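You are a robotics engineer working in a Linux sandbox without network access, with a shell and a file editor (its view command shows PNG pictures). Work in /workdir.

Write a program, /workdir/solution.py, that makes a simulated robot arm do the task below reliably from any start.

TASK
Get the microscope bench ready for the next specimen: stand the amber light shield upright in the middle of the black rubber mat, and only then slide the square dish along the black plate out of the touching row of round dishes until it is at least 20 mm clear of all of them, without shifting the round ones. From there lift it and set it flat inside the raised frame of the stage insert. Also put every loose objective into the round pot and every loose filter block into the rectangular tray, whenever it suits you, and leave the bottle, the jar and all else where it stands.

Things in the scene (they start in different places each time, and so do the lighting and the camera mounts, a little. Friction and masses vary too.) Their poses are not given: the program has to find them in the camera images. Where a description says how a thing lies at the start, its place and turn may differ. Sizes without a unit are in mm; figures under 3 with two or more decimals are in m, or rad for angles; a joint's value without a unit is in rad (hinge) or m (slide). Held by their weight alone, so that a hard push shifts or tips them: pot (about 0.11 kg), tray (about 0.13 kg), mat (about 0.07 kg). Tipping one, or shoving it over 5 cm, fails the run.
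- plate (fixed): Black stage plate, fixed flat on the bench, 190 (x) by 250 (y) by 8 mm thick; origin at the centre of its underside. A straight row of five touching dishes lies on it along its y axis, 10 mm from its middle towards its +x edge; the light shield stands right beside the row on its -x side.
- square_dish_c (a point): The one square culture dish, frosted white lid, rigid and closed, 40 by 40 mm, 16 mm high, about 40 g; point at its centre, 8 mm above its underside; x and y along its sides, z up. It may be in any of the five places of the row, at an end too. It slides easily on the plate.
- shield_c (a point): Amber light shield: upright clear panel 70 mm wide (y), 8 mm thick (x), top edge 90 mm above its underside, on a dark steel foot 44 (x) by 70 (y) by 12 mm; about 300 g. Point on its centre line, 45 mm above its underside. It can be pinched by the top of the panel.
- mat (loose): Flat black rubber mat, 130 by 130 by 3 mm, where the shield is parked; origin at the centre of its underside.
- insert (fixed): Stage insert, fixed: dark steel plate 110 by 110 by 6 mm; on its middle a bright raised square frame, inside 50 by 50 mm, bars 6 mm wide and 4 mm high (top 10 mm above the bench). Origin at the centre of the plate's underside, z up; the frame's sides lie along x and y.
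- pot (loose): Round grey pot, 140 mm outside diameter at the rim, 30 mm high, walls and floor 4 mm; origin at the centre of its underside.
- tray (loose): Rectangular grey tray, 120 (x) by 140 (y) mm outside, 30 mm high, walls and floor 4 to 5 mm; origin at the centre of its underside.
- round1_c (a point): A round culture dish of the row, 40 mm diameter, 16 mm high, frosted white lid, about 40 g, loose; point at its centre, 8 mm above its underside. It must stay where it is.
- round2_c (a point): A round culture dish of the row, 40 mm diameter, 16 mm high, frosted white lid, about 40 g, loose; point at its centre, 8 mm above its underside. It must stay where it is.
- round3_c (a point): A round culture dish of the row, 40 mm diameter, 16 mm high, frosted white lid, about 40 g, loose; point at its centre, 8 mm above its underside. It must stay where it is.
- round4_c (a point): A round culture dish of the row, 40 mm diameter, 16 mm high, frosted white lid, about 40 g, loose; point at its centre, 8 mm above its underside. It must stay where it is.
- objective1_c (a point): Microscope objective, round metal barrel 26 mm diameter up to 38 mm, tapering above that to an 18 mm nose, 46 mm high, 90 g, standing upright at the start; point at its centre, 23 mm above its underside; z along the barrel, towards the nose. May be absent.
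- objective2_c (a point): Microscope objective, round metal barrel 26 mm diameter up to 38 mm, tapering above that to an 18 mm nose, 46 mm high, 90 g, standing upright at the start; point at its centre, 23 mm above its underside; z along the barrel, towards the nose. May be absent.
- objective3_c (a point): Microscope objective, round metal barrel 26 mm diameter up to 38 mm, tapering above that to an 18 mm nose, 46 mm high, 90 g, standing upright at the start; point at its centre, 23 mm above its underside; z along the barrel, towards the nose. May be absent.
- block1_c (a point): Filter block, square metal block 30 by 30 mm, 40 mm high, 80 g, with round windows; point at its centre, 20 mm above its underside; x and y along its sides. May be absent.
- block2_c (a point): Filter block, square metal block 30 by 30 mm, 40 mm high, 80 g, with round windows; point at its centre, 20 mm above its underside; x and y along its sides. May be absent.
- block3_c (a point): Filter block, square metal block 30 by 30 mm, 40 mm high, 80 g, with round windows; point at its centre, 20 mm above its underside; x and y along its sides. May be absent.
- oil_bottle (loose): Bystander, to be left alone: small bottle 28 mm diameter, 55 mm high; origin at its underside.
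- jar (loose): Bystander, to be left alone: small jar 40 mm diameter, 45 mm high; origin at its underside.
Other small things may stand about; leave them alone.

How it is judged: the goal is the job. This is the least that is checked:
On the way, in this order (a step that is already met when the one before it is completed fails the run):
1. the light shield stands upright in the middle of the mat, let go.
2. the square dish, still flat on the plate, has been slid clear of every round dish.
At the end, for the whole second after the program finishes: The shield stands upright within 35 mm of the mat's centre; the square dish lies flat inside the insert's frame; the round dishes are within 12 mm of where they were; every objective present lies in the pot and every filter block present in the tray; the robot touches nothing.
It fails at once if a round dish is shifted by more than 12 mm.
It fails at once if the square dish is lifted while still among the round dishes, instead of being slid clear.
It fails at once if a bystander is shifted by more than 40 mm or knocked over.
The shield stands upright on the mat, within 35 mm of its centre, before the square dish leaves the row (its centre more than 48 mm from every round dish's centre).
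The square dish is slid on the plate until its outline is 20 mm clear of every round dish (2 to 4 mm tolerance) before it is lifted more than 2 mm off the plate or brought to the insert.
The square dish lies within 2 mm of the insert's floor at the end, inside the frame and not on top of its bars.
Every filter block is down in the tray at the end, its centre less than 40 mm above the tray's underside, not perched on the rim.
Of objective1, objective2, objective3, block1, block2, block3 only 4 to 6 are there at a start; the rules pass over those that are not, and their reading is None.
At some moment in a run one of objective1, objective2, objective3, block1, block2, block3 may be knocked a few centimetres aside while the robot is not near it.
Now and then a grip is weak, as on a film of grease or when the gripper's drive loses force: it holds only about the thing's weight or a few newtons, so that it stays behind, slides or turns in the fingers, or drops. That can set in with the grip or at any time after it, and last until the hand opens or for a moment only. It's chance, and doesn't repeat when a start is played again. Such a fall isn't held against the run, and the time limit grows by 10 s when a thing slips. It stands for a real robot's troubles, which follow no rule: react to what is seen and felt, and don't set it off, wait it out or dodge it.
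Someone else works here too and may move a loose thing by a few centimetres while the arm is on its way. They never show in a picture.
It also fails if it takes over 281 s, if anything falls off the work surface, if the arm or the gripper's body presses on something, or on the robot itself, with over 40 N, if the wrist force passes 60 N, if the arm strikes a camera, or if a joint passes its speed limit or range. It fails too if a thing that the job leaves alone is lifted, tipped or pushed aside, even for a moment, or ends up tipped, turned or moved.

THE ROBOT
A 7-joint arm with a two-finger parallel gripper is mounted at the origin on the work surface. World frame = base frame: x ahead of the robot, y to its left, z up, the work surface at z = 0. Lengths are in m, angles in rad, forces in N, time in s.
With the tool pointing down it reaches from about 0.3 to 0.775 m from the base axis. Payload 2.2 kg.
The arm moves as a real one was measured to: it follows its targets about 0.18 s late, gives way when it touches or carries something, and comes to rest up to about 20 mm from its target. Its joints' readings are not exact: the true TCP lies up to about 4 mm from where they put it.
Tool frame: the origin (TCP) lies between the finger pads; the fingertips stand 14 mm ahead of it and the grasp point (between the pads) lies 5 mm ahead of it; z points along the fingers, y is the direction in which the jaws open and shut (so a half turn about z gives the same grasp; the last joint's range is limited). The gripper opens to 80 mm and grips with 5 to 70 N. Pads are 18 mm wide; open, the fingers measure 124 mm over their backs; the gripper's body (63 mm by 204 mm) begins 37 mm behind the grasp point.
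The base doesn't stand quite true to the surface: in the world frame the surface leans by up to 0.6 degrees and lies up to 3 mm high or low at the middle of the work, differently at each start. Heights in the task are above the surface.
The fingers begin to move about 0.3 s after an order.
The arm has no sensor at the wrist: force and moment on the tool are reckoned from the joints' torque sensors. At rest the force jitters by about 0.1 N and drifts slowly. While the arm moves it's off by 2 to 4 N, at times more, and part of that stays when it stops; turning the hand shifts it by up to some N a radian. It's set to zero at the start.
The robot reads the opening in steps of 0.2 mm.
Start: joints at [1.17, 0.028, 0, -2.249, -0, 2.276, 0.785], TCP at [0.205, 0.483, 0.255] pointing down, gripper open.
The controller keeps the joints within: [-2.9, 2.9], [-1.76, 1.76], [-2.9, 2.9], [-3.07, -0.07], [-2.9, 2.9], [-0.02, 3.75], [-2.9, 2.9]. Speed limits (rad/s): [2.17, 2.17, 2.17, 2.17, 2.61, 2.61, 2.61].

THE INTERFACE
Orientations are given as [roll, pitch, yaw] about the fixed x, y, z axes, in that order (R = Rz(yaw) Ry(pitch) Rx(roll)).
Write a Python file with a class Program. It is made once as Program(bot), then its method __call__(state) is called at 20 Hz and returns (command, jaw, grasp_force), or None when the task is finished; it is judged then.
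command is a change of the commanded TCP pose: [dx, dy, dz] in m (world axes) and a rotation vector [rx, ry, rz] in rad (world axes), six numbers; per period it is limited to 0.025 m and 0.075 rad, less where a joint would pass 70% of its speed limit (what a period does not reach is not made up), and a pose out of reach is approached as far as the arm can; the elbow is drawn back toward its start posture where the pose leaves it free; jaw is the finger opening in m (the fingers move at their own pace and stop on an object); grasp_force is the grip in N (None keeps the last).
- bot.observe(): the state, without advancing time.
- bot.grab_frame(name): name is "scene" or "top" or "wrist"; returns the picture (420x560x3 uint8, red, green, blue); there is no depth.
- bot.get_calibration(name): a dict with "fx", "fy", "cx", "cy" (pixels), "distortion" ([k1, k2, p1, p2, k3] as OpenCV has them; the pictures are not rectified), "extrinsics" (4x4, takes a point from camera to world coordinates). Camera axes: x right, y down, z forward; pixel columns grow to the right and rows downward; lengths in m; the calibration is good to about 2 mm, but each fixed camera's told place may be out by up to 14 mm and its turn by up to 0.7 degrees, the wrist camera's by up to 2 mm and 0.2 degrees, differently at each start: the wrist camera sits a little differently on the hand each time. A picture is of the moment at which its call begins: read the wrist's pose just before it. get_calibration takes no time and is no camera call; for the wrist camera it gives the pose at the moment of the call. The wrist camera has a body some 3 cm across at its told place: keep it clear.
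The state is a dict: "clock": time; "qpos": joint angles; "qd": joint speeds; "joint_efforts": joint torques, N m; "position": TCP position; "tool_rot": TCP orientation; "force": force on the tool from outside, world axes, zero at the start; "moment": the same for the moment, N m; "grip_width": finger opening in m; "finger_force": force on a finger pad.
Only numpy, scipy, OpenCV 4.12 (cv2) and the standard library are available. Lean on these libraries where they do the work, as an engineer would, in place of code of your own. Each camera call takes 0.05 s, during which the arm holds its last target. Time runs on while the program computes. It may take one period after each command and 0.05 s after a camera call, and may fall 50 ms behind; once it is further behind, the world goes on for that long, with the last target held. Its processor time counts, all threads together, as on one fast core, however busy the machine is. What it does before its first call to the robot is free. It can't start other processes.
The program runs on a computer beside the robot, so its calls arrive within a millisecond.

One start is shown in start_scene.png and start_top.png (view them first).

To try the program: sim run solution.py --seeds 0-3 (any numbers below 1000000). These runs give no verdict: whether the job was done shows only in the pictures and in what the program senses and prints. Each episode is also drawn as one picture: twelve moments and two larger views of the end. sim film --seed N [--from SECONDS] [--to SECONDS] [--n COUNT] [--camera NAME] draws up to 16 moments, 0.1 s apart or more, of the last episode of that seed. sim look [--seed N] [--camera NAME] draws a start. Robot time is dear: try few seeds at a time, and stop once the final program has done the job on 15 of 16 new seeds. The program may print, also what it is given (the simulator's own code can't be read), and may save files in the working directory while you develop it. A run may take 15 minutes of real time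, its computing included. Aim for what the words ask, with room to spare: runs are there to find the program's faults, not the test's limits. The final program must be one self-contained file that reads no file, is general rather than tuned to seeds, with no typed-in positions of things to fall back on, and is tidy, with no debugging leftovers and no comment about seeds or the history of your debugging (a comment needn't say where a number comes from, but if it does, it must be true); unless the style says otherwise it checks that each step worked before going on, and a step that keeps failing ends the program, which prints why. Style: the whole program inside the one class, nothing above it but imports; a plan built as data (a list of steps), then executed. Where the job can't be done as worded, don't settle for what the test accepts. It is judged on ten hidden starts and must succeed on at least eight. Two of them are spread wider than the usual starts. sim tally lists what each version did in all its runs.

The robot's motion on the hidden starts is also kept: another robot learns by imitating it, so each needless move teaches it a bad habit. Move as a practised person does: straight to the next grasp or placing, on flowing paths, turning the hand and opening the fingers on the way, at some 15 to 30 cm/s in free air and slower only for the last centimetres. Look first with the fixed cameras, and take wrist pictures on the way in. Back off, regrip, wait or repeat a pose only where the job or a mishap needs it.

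View /workdir/start_scene.png

View /workdir/start_top.png

```bash
cd /workdir; ls -la; sim --help; sim run --help; sim look --help; sim film --help; nproc; python3 -c "import numpy,scipy,cv2;print(numpy.__version__,scipy.__version__,cv2.__version__)"
```

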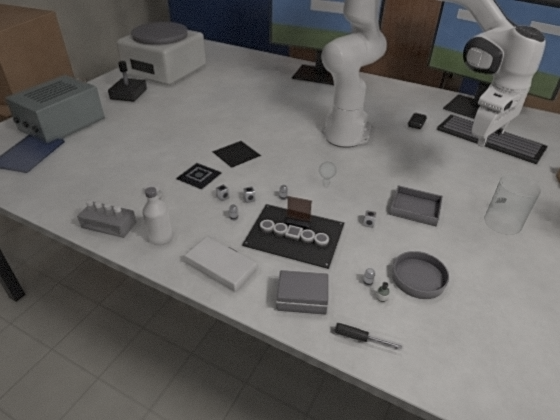

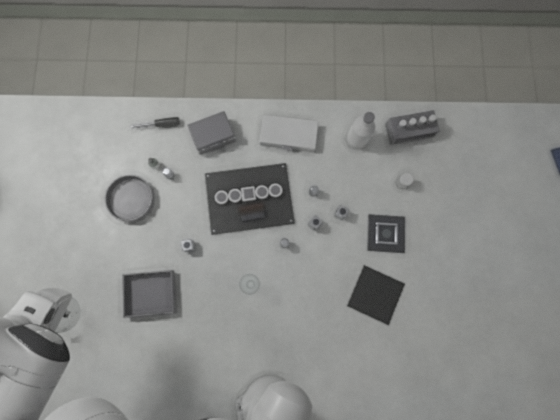

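```text
total 552
drwxr-xr-x  3 agent agent   4096 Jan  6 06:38 .
drwxr-xr-x 23 root  root    4096 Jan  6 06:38 ..
drwxr-xr-x  2 agent agent   4096 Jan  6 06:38 pics
-rw-r--r--  1 agent agent 294588 Jan  1  1970 start_scene.png
-rw-r--r--  1 agent agent 255100 Jan  1  1970 start_top.png
usage: sim [-h] {run,look,film,tally} ...

positional arguments:
  {run,look,film,tally}

options:
  -h, --help            show this help message and exit
usage: sim run [-h] [--seeds SEEDS] [--film] program

positional arguments:
  program

options:
  -h, --help     show this help message and exit
  --seeds SEEDS
  --film
usage: sim look [-h] [--seed SEED] [--camera CAMERA]

options:
  -h, --help       show this help message and exit
  --seed SEED
  --camera CAMERA
usage: sim film [-h] [--seed SEED] [--from START] [--to STOP] [--n N]
                [--camera CAMERA]

options:
  -h, --help       show this help message and exit
  --seed SEED
  --from START
  --to STOP
  --n N
  --camera CAMERA
4
2.3.5 1.16.1 4.12.0
```

```bash
cd /workdir; for s in 0 1 2 3 4 5; do sim look --seed $s --camera top; done; sim look --seed 0 --camera wrist; sim look --seed 0; ls -la pics; sim tally
```

```text
picture: /workdir/pics/look_1.png
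picture: /workdir/pics/look_2.png
picture: /workdir/pics/look_3.png
picture: /workdir/pics/look_4.png
picture: /workdir/pics/look_5.png
picture: /workdir/pics/look_6.png
picture: /workdir/pics/look_7.png
picture: /workdir/pics/look_8.png
total 2100
drwxr-xr-x 2 agent agent   4096 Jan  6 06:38 .
drwxr-xr-x 3 agent agent   4096 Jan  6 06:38 ..
-rw-r--r-- 1 agent agent 255814 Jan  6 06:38 look_1.png
-rw-r--r-- 1 agent agent 256518 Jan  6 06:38 look_2.png
-rw-r--r-- 1 agent agent 265628 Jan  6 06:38 look_3.png
-rw-r--r-- 1 agent agent 260840 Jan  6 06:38 look_4.png
-rw-r--r-- 1 agent agent 256518 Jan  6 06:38 look_5.png
-rw-r--r-- 1 agent agent 264600 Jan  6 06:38 look_6.png
-rw-r--r-- 1 agent agent 275679 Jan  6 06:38 look_7.png
-rw-r--r-- 1 agent agent 293226 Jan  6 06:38 look_8.png
no runs yet
```

```bash
cd /workdir; python3 -c "
import cv2,numpy as np
im=[cv2.imread(f'pics/look_{i}.png') for i in range(1,9)]
print([i.shape for i in im])
cv2.imwrite('m.png',np.vstack([np.hstack(im[0:3]),np.hstack(im[3:6])]))
cv2.imwrite('m2.png',np.hstack(im[6:8]))
"
```

View /workdir/m.png

View /workdir/m2.png

```text
[(420, 560, 3), (420, 560, 3), (420, 560, 3), (420, 560, 3), (420, 560, 3), (420, 560, 3), (420, 560, 3), (420, 560, 3)]
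```

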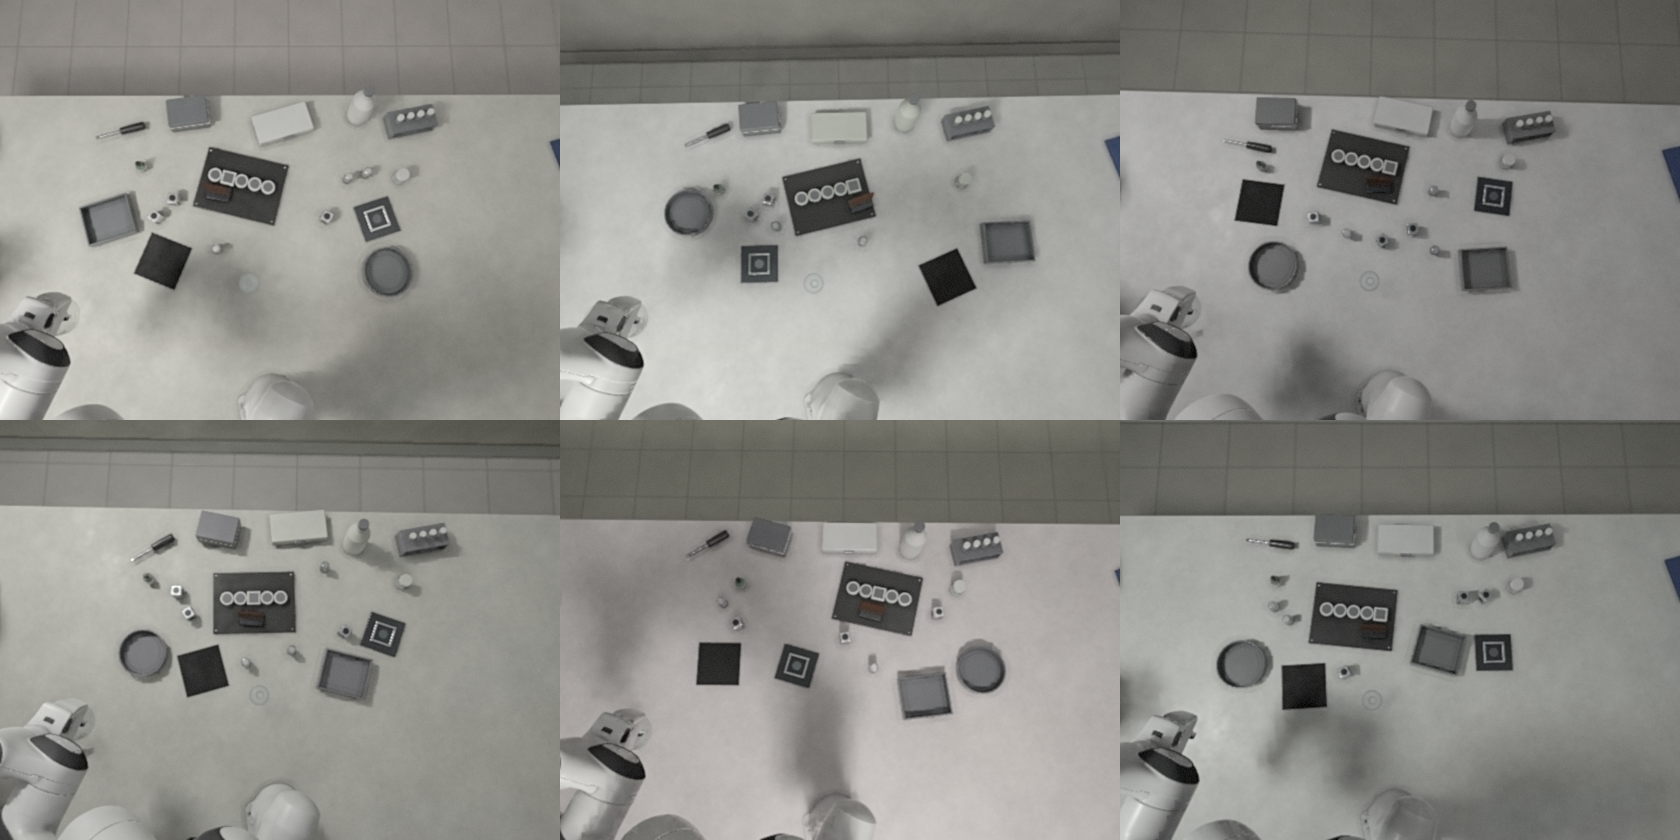

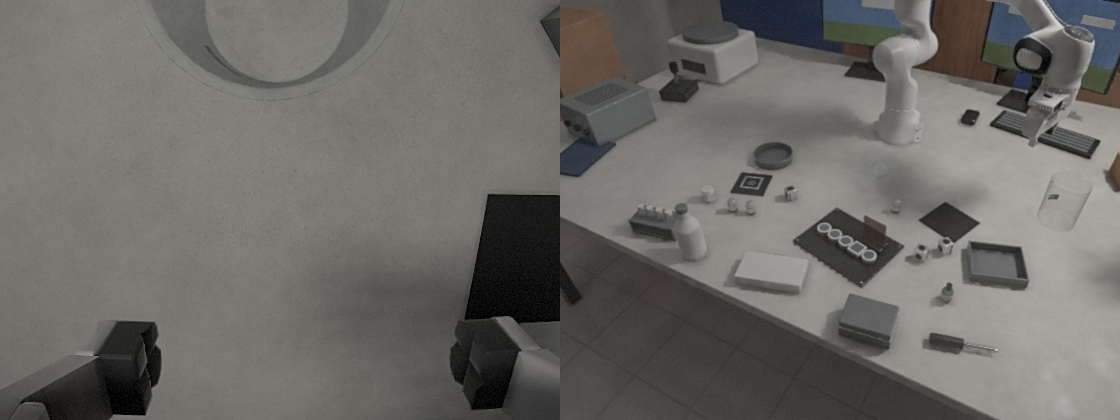

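```bash
cd /workdir; mkdir -p d; cat > probe.py <<'E'
import numpy as np, pickle, os, time
from scipy.spatial.transform import Rotation as R
class Program:
    def __init__(s,bot):
        s.bot=bot; s.g=s.run(); s.log=[]; s.pics=[]
    def snap(s,n):
        st=s.bot.observe(); c=s.bot.get_calibration(n); im=s.bot.grab_frame(n)
        s.pics.append((n,st,c,im))
    def __call__(s,st):
        s.st=st
        try: r=next(s.g)
        except StopIteration:
            k=len(os.listdir('/workdir/d'))
            pickle.dump((s.pics,s.log),open(f'/workdir/d/p{k}.pkl','wb')); return None
        s.log.append((st,s.p.copy(),s.R.as_rotvec()))
        return r
    def go(s,p,yaw,v=0.25,wait=12):
        p=np.array(p);p0=s.p.copy();R0=s.R
        R1=R.from_euler('xyz',[np.pi,0,yaw]); w=(R1*R0.inv()).as_rotvec()
        n=int(max(np.linalg.norm(p-p0)/v,np.linalg.norm(w)/0.9)*1.5/0.05)+2
        for i in range(1,n+1):
            u=i/n;u=u*u*(3-2*u)
            q=p0+(p-p0)*u;Rn=R.from_rotvec(w*u)*R0
            c=np.r_[q-s.p,(Rn*s.R.inv()).as_rotvec()];s.p=q;s.R=Rn
            yield c,0.08,20
        for i in range(wait): yield np.zeros(6),0.08,20
    def run(s):
        s.p=np.array(s.st['position']); print(s.st)
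        s.R=R.from_euler('xyz',s.st['tool_rot'])
        for n in('top','scene','wrist','top','scene'): s.snap(n)
        for n in ('top','scene','wrist'): print(n,s.bot.get_calibration(n))
        for p,y in [((0.42,0.25,0.22),0.5),((0.5,0.2,0.16),0.),((0.5,0,0.2),0),((0.5,0,0.14),0),((0.5,-0.2,0.16),0),((0.42,-0.27,0.2),-0.5)]:
            yield from s.go(p,y); s.snap('wrist'); s.snap('top'); s.snap('scene')
            print(s.p,s.st['position']-s.p,s.st['tool_rot'],s.st['force'])
E
time sim run probe.py --seeds 0-1
```

```text
seed 0: ran (12.9 s)
  peaks (forces smoothed over 0.04 s; joint_speed as a share of its limit): {'wrist_N': 1.09, 'joint_speed': 0.2}
  printed:
    {'clock': 0.0, 'qpos': array([ 1.16989798e+00,  3.23481312e-02,  1.04093584e-04, -2.24932997e+00,
           -3.38085098e-08,  2.27661064e+00,  7.85403898e-01]), 'qd': array([-0.00247418, -0.00136524, -0.00201116, -0.00031946,  0.00079797,
            0.00376375,  0.00039312]), 'joint_efforts': array([-7.22994004e-02, -3.00863587e+01, -3.76033497e-02,  2.14113453e+01,
            4.74107659e-01,  2.43723692e+00,  2.90750229e-02]), 'position': array([0.20461603, 0.48289336, 0.25207969]), 'tool_rot': array([-3.14158935,  0.00506747,  1.16999517]), 'force': array([0., 0., 0.]), 'moment': array([-0.00243106, -0.0015725 , -0.00365671]), 'finger_force': 0.0, 'grip_width': 0.08058499999999999}
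    top {'fx': 405.22978340890825, 'fy': 405.22978340890825, 'cx': 274.6637598610043, 'cy': 214.53525502581635, 'distortion': array([0.00179341, 0.        , 0.        , 0.        , 0.        ]), 'extrinsics': array([[-0.01299406, -0.98616883,  0.16523375,  0.32776816],
           [-0.99990596,  0.01353975,  0.00217655, -0.01162901],
           [-0.00438367, -0.16518993, -0.98625203,  1.19346791],
           [ 0.        ,  0.        ,  0.        ,  1.        ]])}
    scene {'fx': 427.9827534436122, 'fy': 427.9827534436122, 'cx': 277.9496832851036, 'cy': 200.72239438481174, 'distortion': array([-0.00770681,  0.        ,  0.        ,  0.        ,  0.        ]), 'extrinsics': array([[-0.45221927,  0.56484081, -0.69025546,  1.36716933],
           [ 0.89170691,  0.30270803, -0.33649165,  0.43586146],
           [ 0.01888165, -0.76767357, -0.64056285,  0.87449053],
           [ 0.        ,  0.        ,  0.        ,  1.        ]])}
    wrist {'fx': 407.2637544418292, 'fy': 407.2637544418292, 'cx': 278.4101802412784, 'cy': 210.39696298421634, 'distortion': array([-0.12486614,  0.        ,  0.        ,  0.        ,  0.        ]), 'extrinsics': array([[ 9.20647675e-01, -3.70487843e-01, -1.23071590e-01,
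             2.24253260e-01],
           [-3.90394126e-01, -8.74132572e-01, -2.88937143e-01,
             5.46823706e-01],
           [-5.33186721e-04,  3.14055735e-01, -9.49404398e-01,
             3.30443805e-01],
           [ 0.00000000e+00,  0.00000000e+00,  0.00000000e+00,
             1.00000000e+00]])}
    [0.42 0.25 0.22] [-0.00361067 -0.00109767  0.00021297] [-3.13699617  0.00384039  0.51783852] [ 2.84601492 -1.12414388 -2.40880201]
    [0.5  0.2  0.16] [-0.00568695 -0.00246214 -0.00194546] [ 3.13109857e+00 -6.70423351e-04  2.20204311e-02] [ 4.6366199  -5.15069945 -1.12273677]
    [0.5 0.  0.2] [ 0.00633371  0.00362906 -0.00615671] [-3.13962214 -0.01118452 -0.01908086] [ 6.43821599 -5.01628916 -1.48104922]
    [0.5  0.   0.14] [-0.00377106  0.00145115 -0.00422043] [ 3.12906133  0.0069858  -0.01329887] [ 7.15002782 -6.25405554 -0.92208466]
    [ 0.5  -0.2   0.16] [-0.004757    0.00393328 -0.0009454 ] [ 3.12551874 -0.01383958 -0.00968212] [ 4.96783627 -7.33359139  0.26002062]
    [ 0.42 -0.27  0.2 ] [ 0.0052789  -0.0005668  -0.00508437] [-3.13327555 -0.01145608 -0.48674561] [  4.73675981 -10.11297456  -2.02080521]
seed 1: ran (12.9 s)
  peaks (forces smoothed over 0.04 s; joint_speed as a share of its limit): {'wrist_N': 1.12, 'joint_speed': 0.2}
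  printed:
    {'clock': 0.0, 'qpos': array([ 1.16990056e+00,  3.23502197e-02,  1.00623807e-04, -2.24933097e+00,
            6.75545719e-07,  2.27661700e+00,  7.85398903e-01]), 'qd': array([-0.00205799, -0.00016291,  0.00254776,  0.00185579,  0.00138948,
            0.00267194,  0.00129202]), 'joint_efforts': array([-2.30187327e-01, -2.98860930e+01, -1.88644743e-01,  2.15071165e+01,
            4.82977163e-01,  2.45453121e+00,  2.88030443e-02]), 'position': array([0.20461669, 0.48289389, 0.25207872]), 'tool_rot': array([-3.1415889 ,  0.00506419,  1.16999882]), 'force': array([0., 0., 0.]), 'moment': array([ 0.00360847, -0.00825602,  0.00244263]), 'finger_force': 0.0, 'grip_width': 0.08058499999999999}
    top {'fx': 405.22978340890825, 'fy': 405.22978340890825, 'cx': 274.6637598610043, 'cy': 214.53525502581635, 'distortion': array([0.00179341, 0.        , 0.        , 0.        , 0.        ]), 'extrinsics': array([[-0.01968576, -0.98586254,  0.16639568,  0.31015325],
           [-0.99976749,  0.02087532,  0.00540286,  0.00926749],
           [-0.00880004, -0.16625064, -0.98604426,  1.2070601 ],
           [ 0.        ,  0.        ,  0.        ,  1.        ]])}
    scene {'fx': 427.9827534436122, 'fy': 427.9827534436122, 'cx': 277.9496832851036, 'cy': 200.72239438481174, 'distortion': array([-0.00770681,  0.        ,  0.        ,  0.        ,  0.        ]), 'extrinsics': array([[-0.43066121,  0.56062718, -0.70726804,  1.38005013],
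           [ 0.90242267,  0.27862095, -0.32863914,  0.42209356],
           [ 0.01281566, -0.77978685, -0.62591392,  0.81592736],
           [ 0.        ,  0.        ,  0.        ,  1.        ]])}
    wrist {'fx': 407.2637544418292, 'fy': 407.2637544418292, 'cx': 278.4101802412784, 'cy': 210.39696298421634, 'distortion': array([-0.12486614,  0.        ,  0.        ,  0.        ,  0.        ]), 'extrinsics': array([[ 9.20647794e-01, -3.70487786e-01, -1.23070876e-01,
             2.24253453e-01],
           [-3.90393847e-01, -8.74133105e-01, -2.88935909e-01,
             5.46824113e-01],
           [-5.33101212e-04,  3.14054320e-01, -9.49404866e-01,
             3.30444831e-01],
           [ 0.00000000e+00,  0.00000000e+00,  0.00000000e+00,
             1.00000000e+00]])}
    [0.42 0.25 0.22] [-0.00361129 -0.00109755  0.0002136 ] [-3.13699605  0.00384086  0.51783588] [-3.87506218  1.71134015 -1.25136618]
    [0.5  0.2  0.16] [-0.00568998 -0.00246317 -0.00194831] [ 3.13109386e+00 -6.59667490e-04  2.20189139e-02] [-7.11201566  1.14495946 -1.24404538]
    [0.5 0.  0.2] [ 0.00633467  0.00362765 -0.00615565] [-3.13962204 -0.01118426 -0.01908734] [-7.21170301  1.14965943 -0.09532911]
    [0.5  0.   0.14] [-0.00377075  0.00145238 -0.00421772] [ 3.12906213  0.00698292 -0.01329918] [-6.78993673  0.08171005  2.08726433]
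    [ 0.5  -0.2   0.16] [-0.00475683  0.00393083 -0.00094319] [ 3.12551786 -0.01383858 -0.00969498] [-6.26533119  1.17861612  1.43794917]
    [ 0.42 -0.27  0.2 ] [ 0.00527667 -0.00056835 -0.00508521] [-3.13327585 -0.011449   -0.48674972] [-5.371246    1.88671195 -0.78250098]
seed 0 drawn, picture: /workdir/pics/film_2_0.png
seed 1 drawn, picture: /workdir/pics/film_2_1.png
2 run

real	0m12.493s
user	0m0.027s
sys	0m0.000s
```

```bash
cd /workdir; ls d; python3 -c "
import cv2,numpy as np,pickle
for k in (0,1):
  p,l=pickle.load(open(f'd/p{k}.pkl','rb'))
  im=[x[3][...,::-1] for x in p if x[0]=='wrist'][1:]
  cv2.imwrite(f'w{k}.png',np.vstack([np.hstack(im[0:3]),np.hstack(im[3:6])]))
  t=p[0][3][...,::-1]; s=p[1][3][...,::-1]
  cv2.imwrite(f't{k}.png',np.vstack([cv2.resize(t[90:320,60:460],None,fx=4,fy=4,interpolation=cv2.INTER_CUBIC),cv2.resize(s[130:340,100:500],None,fx=4,fy=4,interpolation=cv2.INTER_CUBIC)]))
"
```

View /workdir/w0.png

View /workdir/w1.png

View /workdir/t0.png

View /workdir/t1.png

```text
p0.pkl
p1.pkl
```

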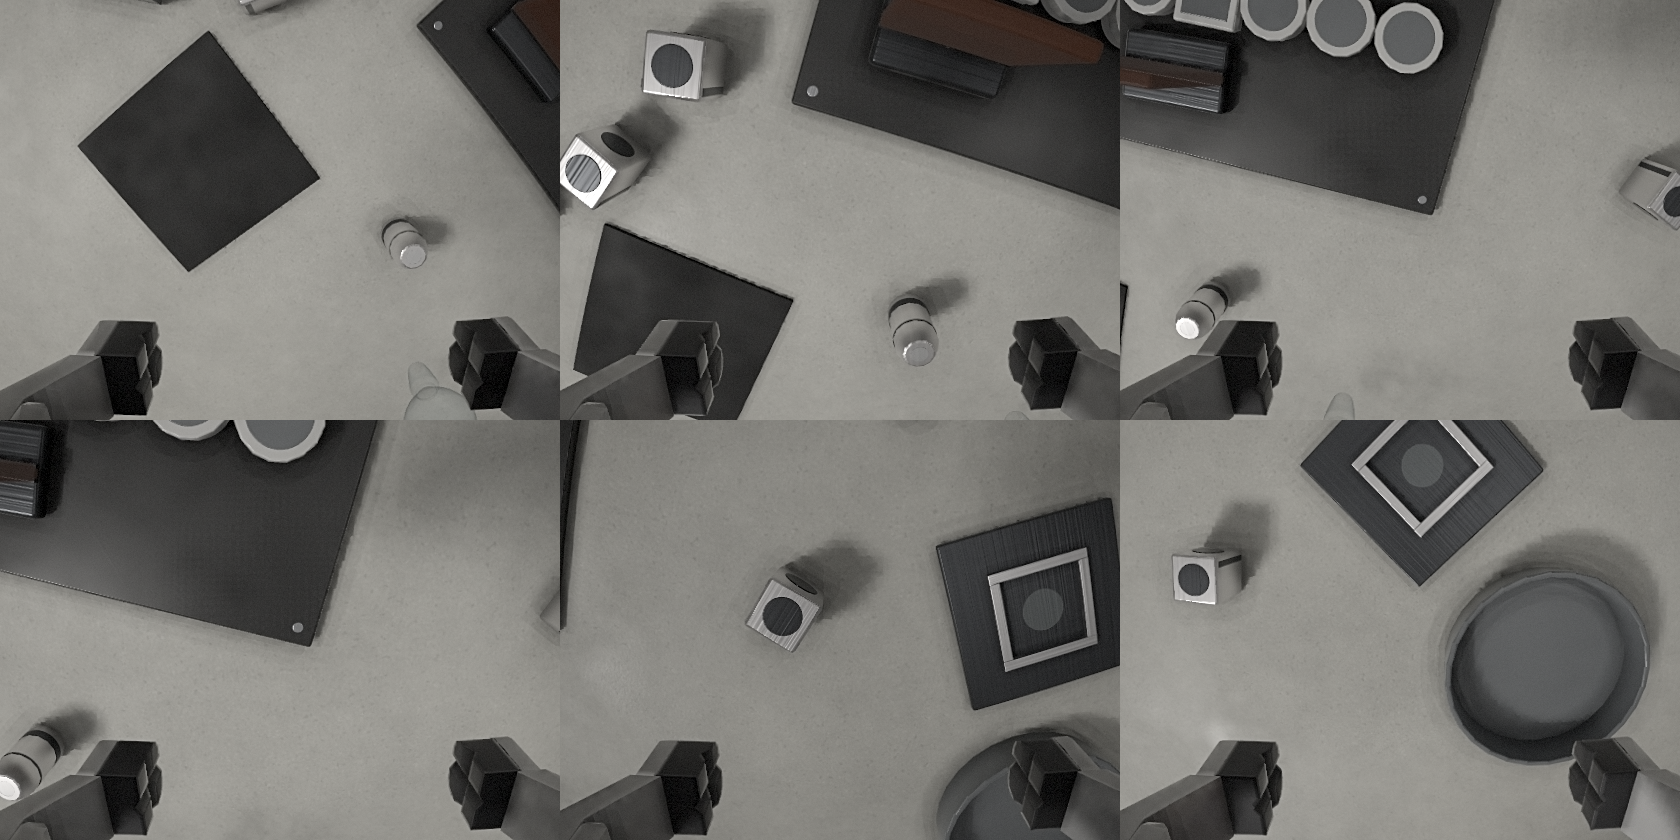

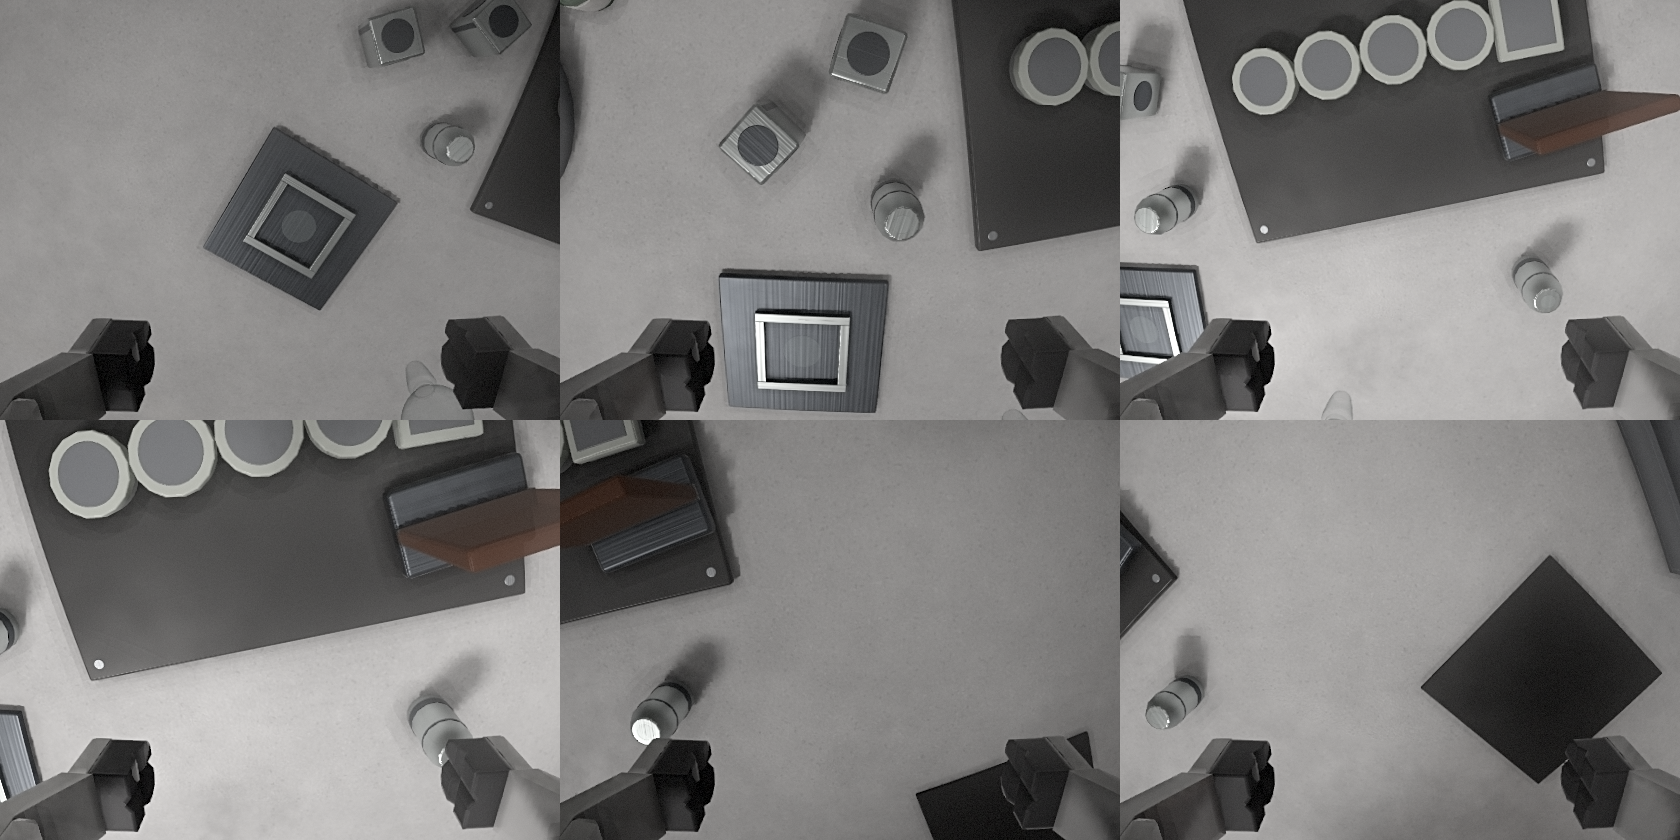

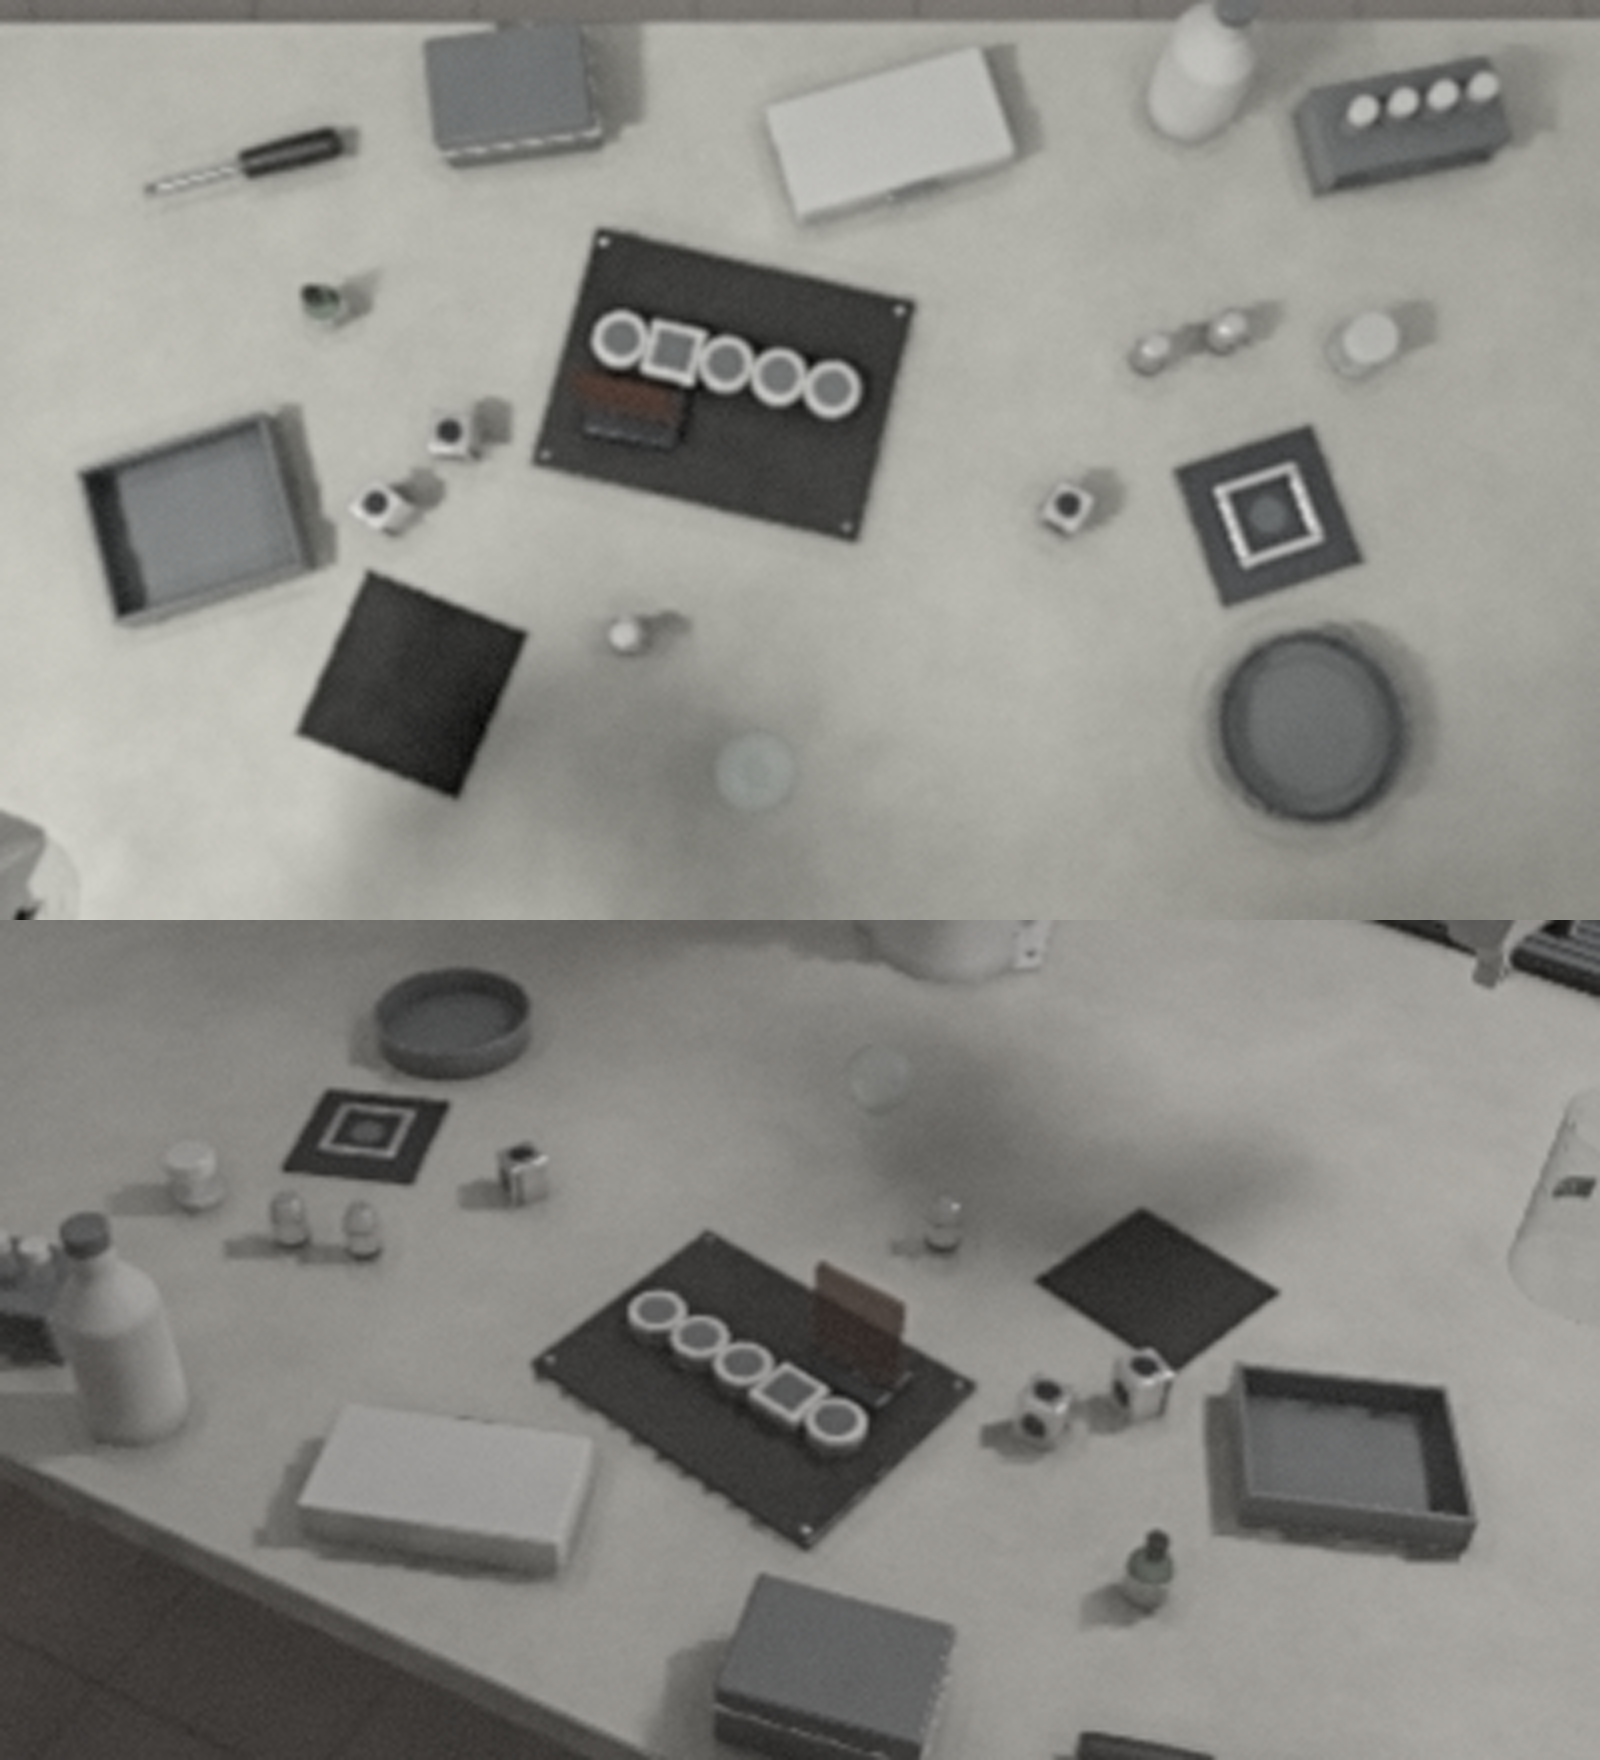

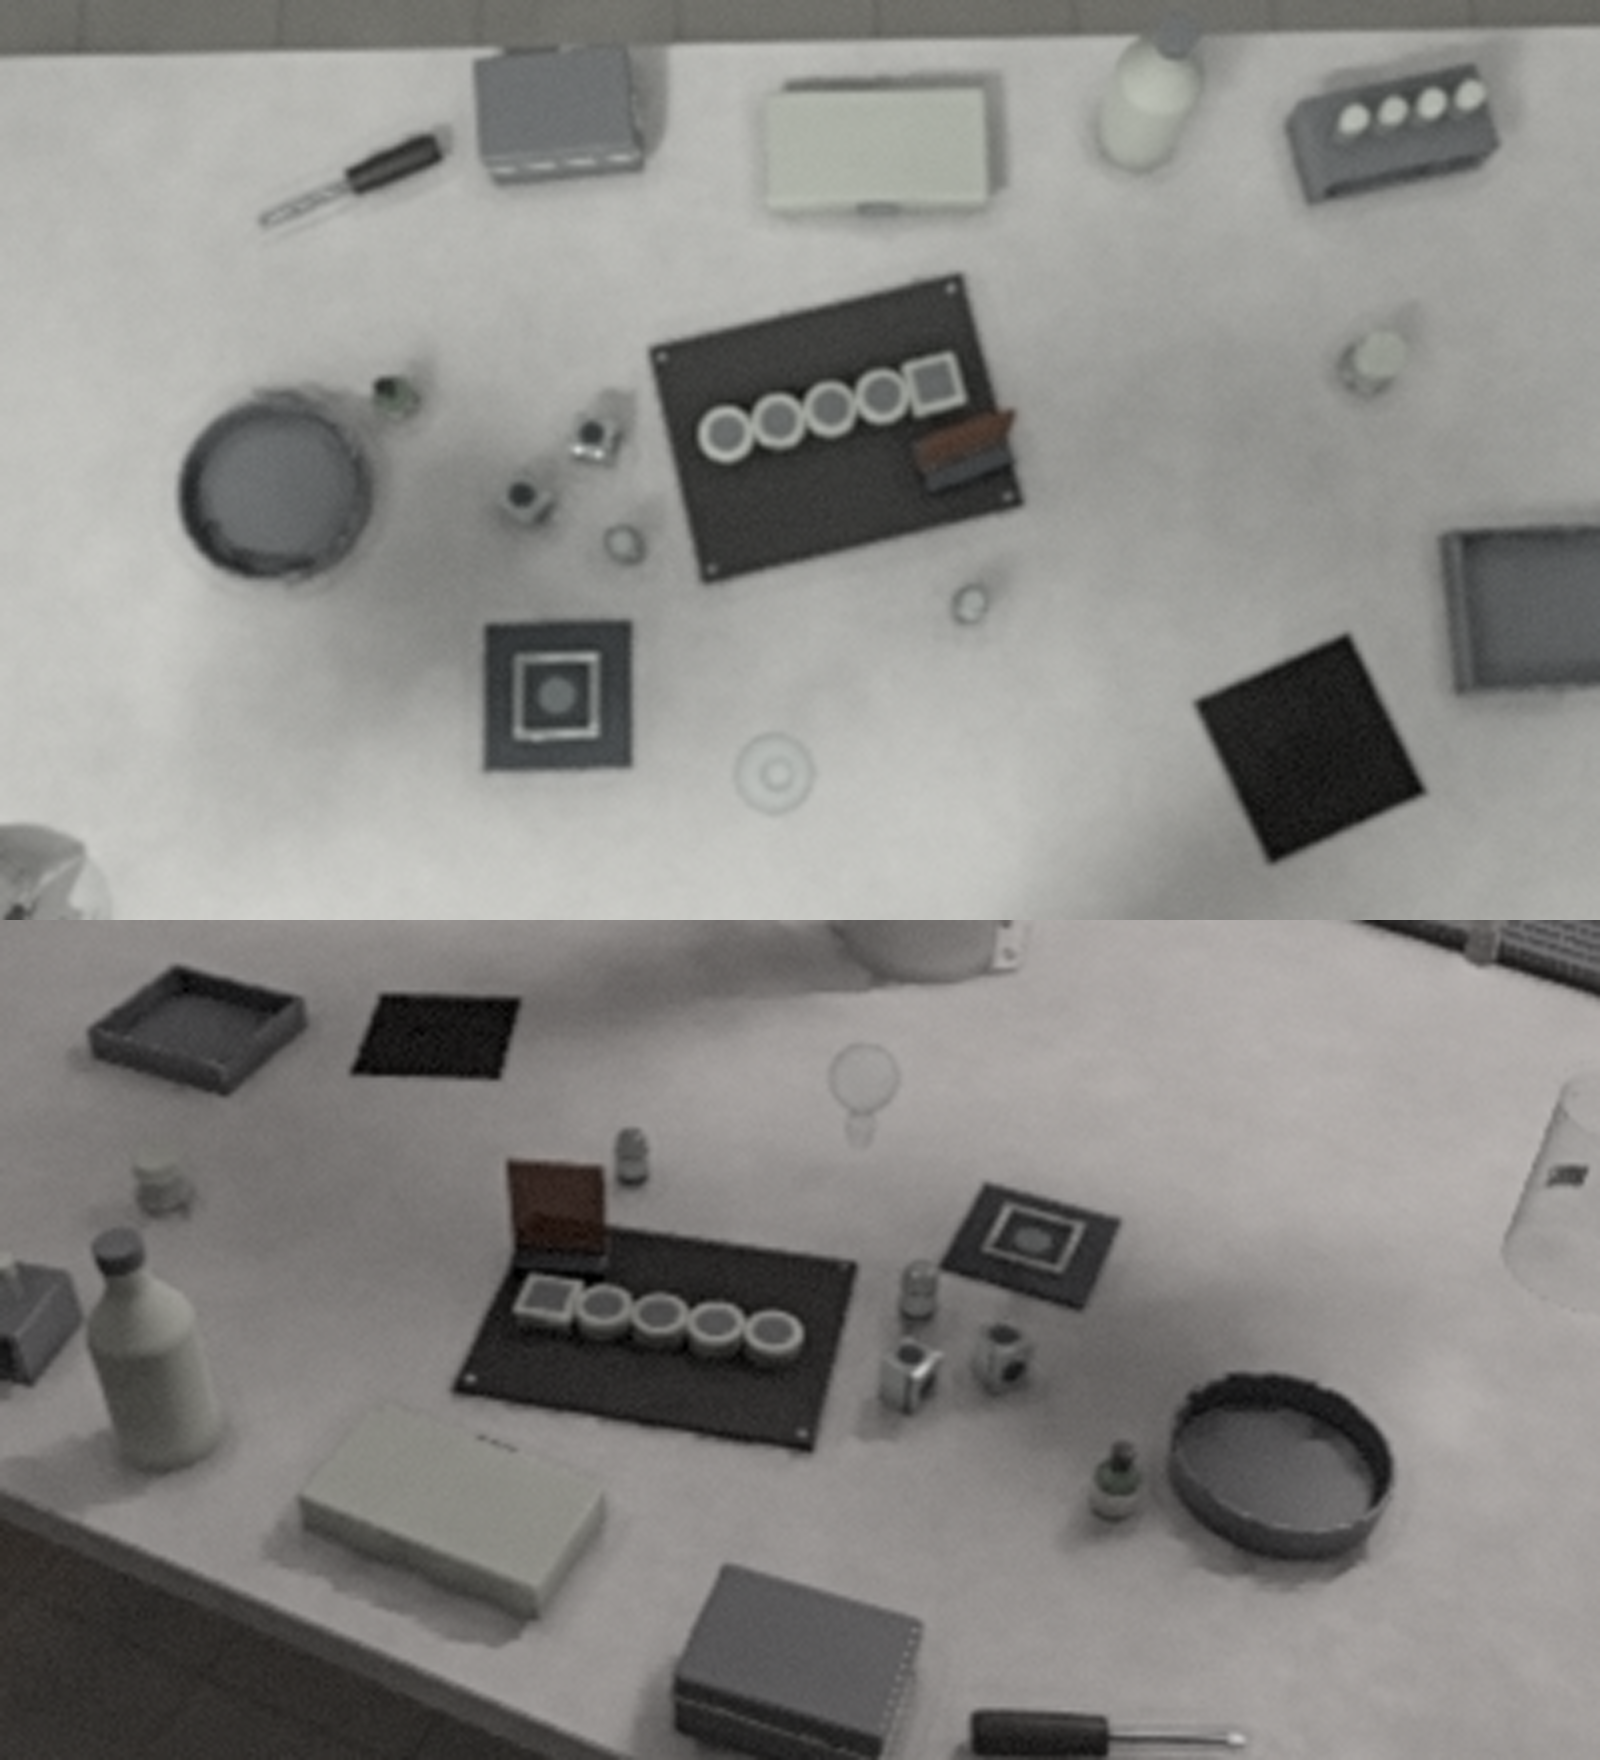

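```bash
cd /workdir; cat > a.py <<'E'
import numpy as np,pickle
np.set_printoptions(precision=1,suppress=True,linewidth=200)
p,l=pickle.load(open('d/p0.pkl','rb'))
for st,c,r in l[:130:2]:
    print(round(st['clock'],2),c*1000,(st['position']-c)*1000,st['force'],st['qd']*100)
from scipy.spatial.transform import Rotation as R
for n,st,c,im in p:
    if n=='wrist':
        T=np.eye(4);T[:3,:3]=R.from_euler('xyz',st['tool_rot']).as_matrix();T[:3,3]=st['position']
        np.set_printoptions(precision=4);print(np.linalg.inv(T)@c['extrinsics']);break
print(np.std(p[0][3].astype(float)-p[3][3])/1.414,np.std(p[1][3].astype(float)-p[4][3])/1.414)
E
python3 a.py
mkdir -p s; cat > still.py <<'E'
import pickle,os
class Program:
    def __init__(s,bot): s.bot=bot
    def __call__(s,st):
        o={n:(s.bot.get_calibration(n),[s.bot.grab_frame(n) for i in range(k)]) for n,k in(('top',3),('scene',3),('wrist',1))}
        pickle.dump(o,open('/workdir/s/%03d.pkl'%len(os.listdir('/workdir/s')),'wb'))
E
for i in $(seq 0 39); do sim run still.py --seeds $i >/dev/null; done; ls s | wc -l; sim tally
```

```text
0.0 [205.  482.5 252. ] [-0.4  0.4  0.1] [0. 0. 0.] [-0.2 -0.1 -0.2 -0.   0.1  0.4  0. ]
0.35 [208.1 479.2 251.6] [-3.4  3.7  0.5] [-0.  -0.1  0. ] [-0.2  0.1 -0.2  0.2  0.1 -0.2 -0. ]
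0.45 [213.9 472.9 250.7] [-9.2 10.   1.4] [-0.3 -0.   0. ] [ 0.   0.1 -0.8 -0.1 -0.1 -0.1 -0.2]
0.55 [222.1 464.  249.5] [-16.   17.8   2.1] [-1.1  0.4  0.1] [-0.2 -0.2 -6.2 -2.7 -0.1 -0.1 -0.1]
0.65 [232.4 452.8 247.9] [-21.8  25.3   1.9] [-1.   0.9  0.6] [-6.3  0.  -8.7 -5.9 -0.2  1.8 -0.2]
0.75 [244.5 439.7 246.1] [-25.4  32.1   0.8] [-0.9  2.1 -0.9] [-12.7  -0.4 -11.5 -10.    0.1   6.   -0. ]
0.85 [258.1 425.1 244.1] [-27.4  37.6  -0.7] [-0.3  1.9  0.5] [-17.2  -4.2 -13.7 -14.7   0.    8.3   0.2]
0.95 [272.8 409.2 241.9] [-28.6  41.5  -1.5] [-0.2  0.8 -0.4] [-20.8  -9.2 -16.  -18.5  -0.    8.6   0.4]
1.05 [288.3 392.5 239.6] [-29.7  44.   -1.4] [ 0.6  1.7 -1. ] [-23.1 -12.  -17.6 -20.5   0.1   8.6   1.2]
1.15 [304.2 375.2 237.2] [-30.5  45.3  -0.8] [ 0.6  0.9 -1.5] [-25.5 -12.8 -18.3 -20.6  -0.1   8.7   2.3]
1.25 [320.4 357.7 234.8] [-31.2  45.7  -0.1] [ 1.1 -0.1 -0.2] [-27.6 -11.1 -19.1 -19.4  -0.2   9.2   2.1]
1.35 [336.4 340.4 232.5] [-31.3  45.2   0.3] [ 0.3 -0.3  0.3] [-29.   -8.4 -19.3 -16.6  -0.    9.3   1.7]
1.45 [351.9 323.7 230.2] [-30.9  43.9   0.5] [ 1.6  1.1 -0.9] [-30.1  -5.1 -18.9 -13.   -0.3   9.    1.2]
1.55 [366.5 307.8 228. ] [-29.7  41.8   0.3] [ 1.1  0.4 -0.7] [-30.5  -1.4 -18.5  -9.2  -0.1   8.4   0.6]
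1.65 [380.1 293.2 225.9] [-28.   38.9   0.1] [ 4.1  1.  -1.9] [-29.9   0.  -17.1  -6.3  -0.    7.2   0.6]
1.75 [392.2 280.1 224.1] [-25.9  35.1   0.4] [ 3.1  0.8 -2.7] [-29.2  -0.1 -15.3  -3.9  -0.1   5.6   0.4]
1.85 [402.5 268.9 222.6] [-23.3  30.3   1.2] [ 3.6 -0.7 -1.4] [-27.7  -0.  -12.7  -1.7   0.2   4.2   0.5]
1.95 [410.7 260.  221.4] [-20.3  24.8   2.2] [ 4.2  0.5 -1.9] [-25.3   0.2  -9.9  -0.4  -0.3   2.8   0.4]
2.05 [416.5 253.7 220.5] [-16.6  18.5   3.2] [ 4.1  0.3 -2.2] [-22.8   0.5  -6.6   0.1   0.1   2.9   0.7]
2.15 [419.6 250.4 220.1] [-12.3  11.6   3.3] [ 3.   0.3 -3.2] [-19.4   2.3  -3.2  -0.1   0.1   3.5   0.8]
2.25 [420. 250. 220.] [-7.4  4.5  2.3] [ 2.2 -0.1 -1.9] [-14.9   3.1  -0.1  -0.2   0.    3.2   1. ]
2.35 [420. 250. 220.] [-4.4 -0.1  1.2] [ 2.5 -0.5 -2.3] [-7.5  2.6  0.  -0.  -0.1  2.1  0.8]
2.45 [420. 250. 220.] [-3.1 -2.   0.4] [ 2.1 -0.2 -2.1] [-2.4  1.3  0.5 -0.2  0.1  0.7  1. ]
2.55 [420. 250. 220.] [-3.  -2.1  0.2] [ 2.3 -0.4 -2.2] [-4.4  0.1  5.3  0.   0.3  0.1  1.7]
2.65 [420. 250. 220.] [-3.3 -1.6  0.2] [ 2.9 -0.7 -2.3] [-5.9 -0.1  7.2 -0.  -0.2 -0.   1.6]
2.75 [420. 250. 220.] [-3.6 -1.2  0.2] [ 2.8 -1.  -2.3] [-6.5 -0.   7.   0.  -0.  -0.2  0.6]
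2.85 [420.7 249.6 219.5] [-4.3 -0.7  0.7] [ 2.8 -1.1 -2.4] [-7.  -0.1  7.1  0.1 -0.  -0.1 -0. ]
3.1 [425.9 246.3 215.6] [-9.4  2.4  4.7] [ 3.2 -0.9 -2.5] [-2.2  0.   2.  -0.2 -0.   0.   0.9]
3.2 [435.1 240.6 208.7] [-18.    7.6  11.3] [ 2.8 -0.9 -2.1] [-6.2  2.5  2.7  0.1  0.2  4.2 11.5]
3.3 [446.9 233.2 199.8] [-27.1  12.4  18.2] [ 2.3 -0.4 -0.9] [-11.8   9.2   0.3  -0.1  -0.   12.1  24.8]
3.4 [460. 225. 190.] [-34.5  14.7  23.1] [ 1.5 -1.2  0.2] [-19.4  19.5   0.3   3.1  -0.   18.3  36.3]
3.5 [473.1 216.8 180.2] [-38.6  15.   25.5] [ 1.2 -0.6  0.8] [-24.5  30.7   0.2  11.5   5.1  19.7  42.8]
3.6 [484.9 209.4 171.3] [-39.   14.   25.1] [ 2.4 -2.6 -0.9] [-23.2  39.2  -2.1  19.2  11.6  18.7  44.2]
3.7 [494.1 203.7 164.4] [-35.6  11.5  21.9] [ 3.6 -3.2 -1. ] [-20.5  42.3  -4.3  23.7  13.5  16.1  42.6]
3.8 [499.3 200.4 160.5] [-28.5   7.   15.8] [ 4.2 -4.9 -0.5] [-17.6  40.6  -3.5  24.9  12.7  12.4  37.8]
3.9 [500. 200. 160.] [-18.7   1.2   7.5] [ 4.7 -5.4 -0.4] [-14.9  33.4  -0.4  22.1   8.6   7.6  28.7]
4.0 [500. 200. 160.] [-11.3  -2.9   1. ] [ 3.7 -4.3  0. ] [-8.4 21.2 -0.1 15.3  2.7  2.9 16.2]
4.1 [500. 200. 160.] [-7.5 -4.6 -2.2] [ 3.9 -3.9 -0.3] [-2.3  8.5  0.1  7.3 -0.1  0.2  8.4]
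4.2 [500. 200. 160.] [-6.1 -4.5 -2.6] [ 4.  -3.8 -0.2] [-1.8  0.1  2.6  1.9  0.  -0.   4.7]
4.3 [500. 200. 160.] [-5.7 -3.5 -2.1] [ 4.8 -4.5 -0.8] [-4.2 -0.1  5.6  1.2  0.1 -0.   3. ]
4.4 [500. 200. 160.] [-5.7 -2.8 -1.9] [ 4.3 -5.  -1.3] [-5.9  0.1  6.1  0.6 -0.   0.3  1.6]
4.5 [500.  199.1 160.2] [-5.7 -1.6 -2.1] [ 4.6 -5.2 -1.1] [-6.1 -0.   6.1 -0.  -0.1 -0.1  0.8]
4.75 [500.  192.6 161.5] [-5.6  4.8 -3.6] [ 4.5 -5.1 -1. ] [-2.1 -0.   1.8 -0.1 -0.1 -0.1  0.1]
4.85 [500.  180.7 163.9] [-5.5 16.2 -6. ] [ 4.4 -4.6 -1.1] [-5.7 -0.1  2.7 -0.   0.  -0.1  0.1]
4.95 [500.  164.3 167.1] [-4.2 29.4 -9.4] [ 4.2 -3.  -1.9] [-11.2   0.    0.7  -0.1   0.2   0.    0.1]
5.05 [500.  144.7 171.1] [ -1.3  41.5 -13.2] [ 4.5 -3.3 -1.4] [-19.8  -0.8   0.1  -0.2   0.1   0.   -4.1]
5.15 [500.  122.9 175.4] [  2.9  51.1 -16.5] [ 4.  -4.2 -1.2] [-29.2  -6.6   0.2  -4.7  -0.    0.  -22.7]
5.25 [500. 100. 180.] [  6.3  56.6 -18.7] [ 4.5 -5.1 -0.9] [-33.1 -14.9  -4.4 -12.    0.    0.  -34.3]
5.35 [500.   77.1 184.6] [  8.6  57.7 -19.5] [ 5.1 -3.7 -1.4] [-34.  -20.5 -10.  -16.2  -2.1   0.2 -40.2]
5.45 [500.   55.3 188.9] [ 10.   55.5 -19. ] [ 5.6 -5.5 -0.6] [-34.5 -22.5 -12.1 -16.9  -3.5  -2.4 -42.5]
5.55 [500.   35.7 192.9] [ 10.2  50.8 -17.6] [ 6.  -4.7 -1.1] [-33.3 -22.1 -12.4 -13.9  -4.1  -6.9 -42. ]
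5.65 [500.   19.3 196.1] [  9.7  44.1 -15.6] [ 4.8 -5.1 -1.3] [-31.8 -19.1 -11.2 -10.2  -3.5  -8.1 -39.7]
5.75 [500.    7.4 198.5] [  9.   35.4 -13.3] [ 6.6 -5.4 -0.5] [-28.8 -15.3  -8.9  -6.4  -2.9  -8.2 -35.2]
5.85 [500.    0.9 199.8] [  8.3  24.5 -10.7] [ 6.  -4.  -1.6] [-25.1 -10.8  -5.7  -3.6  -2.   -6.6 -28.8]
5.95 [500.   0. 200.] [ 7.6 12.3 -7.9] [ 6.6 -5.9 -1.6] [-20.1  -7.2  -1.3  -1.9  -1.5  -4.7 -19.5]
6.05 [500.   0. 200.] [ 7.2  4.3 -6.1] [ 5.7 -4.8 -1.3] [-10.4  -3.7  -0.1  -0.9  -0.9  -2.3  -9.2]
6.15 [500.   0. 200.] [ 6.9  1.4 -5.5] [ 6.2 -4.  -2. ] [-1.9 -0.6  0.2 -0.7 -0.9 -0.3 -1.2]
6.25 [500.   0. 200.] [ 6.7  1.6 -5.7] [ 6.3 -4.2 -2.2] [-3.   0.1  5.1 -0.3 -0.2  0.1  0.2]
6.35 [500.   0. 200.] [ 6.4  2.8 -6. ] [ 6.5 -4.4 -1.8] [-5.   0.   7.5 -0.4 -0.2  0.1 -0. ]
6.45 [500.   0. 200.] [ 6.4  3.5 -6.1] [ 6.5 -4.9 -1.6] [-6.9 -0.1  7.5 -0.1 -0.2 -0.2 -0. ]
6.55 [500.    0.  197.9] [ 6.3  3.6 -4.1] [ 6.4 -5.  -1.5] [-7.3  0.   7.3  0.1 -0.5 -0.1  0.2]
6.8 [500.    0.  184.4] [6.3 3.1 9.3] [ 6.3 -4.5 -1.4] [-2.3 -0.1  2.2 -0.4 -0.   0.1  0.1]
6.9 [500.   0. 165.] [ 5.4  3.2 27.9] [ 6.9 -4.4  0.1] [-5.1 -0.1  5.2 -5.2 -0.2 -0.   0.1]
7.0 [500.    0.  147.6] [ 2.2  3.2 40.9] [ 5.8 -4.6  0.3] [ -7.2   8.1   7.3 -12.8   0.1  19.8  -0.2]
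7.1 [500.   0. 140.] [-0.3  2.7 37.2] [ 4.8 -4.4  1.3] [ -8.   26.4   8.7 -14.2  -0.   41.4  -2.2]
[[-0.0003 -0.951  -0.3092  0.0661]
 [ 1.     -0.0001 -0.0006 -0.0069]
 [ 0.0005 -0.3092  0.951  -0.0787]
 [ 0.      0.      0.      1.    ]]
1.2184960153195077 1.6879847372553503
40
version 1, probe.py: 2 runs, on seeds 0-1; peak wrist force 1 N, highest fall 0 mm, largest shift of a thing to be left alone 0 mm
version 2, still.py: 40 runs, on seeds 0-39; peak wrist force 0 N, highest fall 0 mm, largest shift of a thing to be left alone 0 mm
The program as it stands hasn't run.
```

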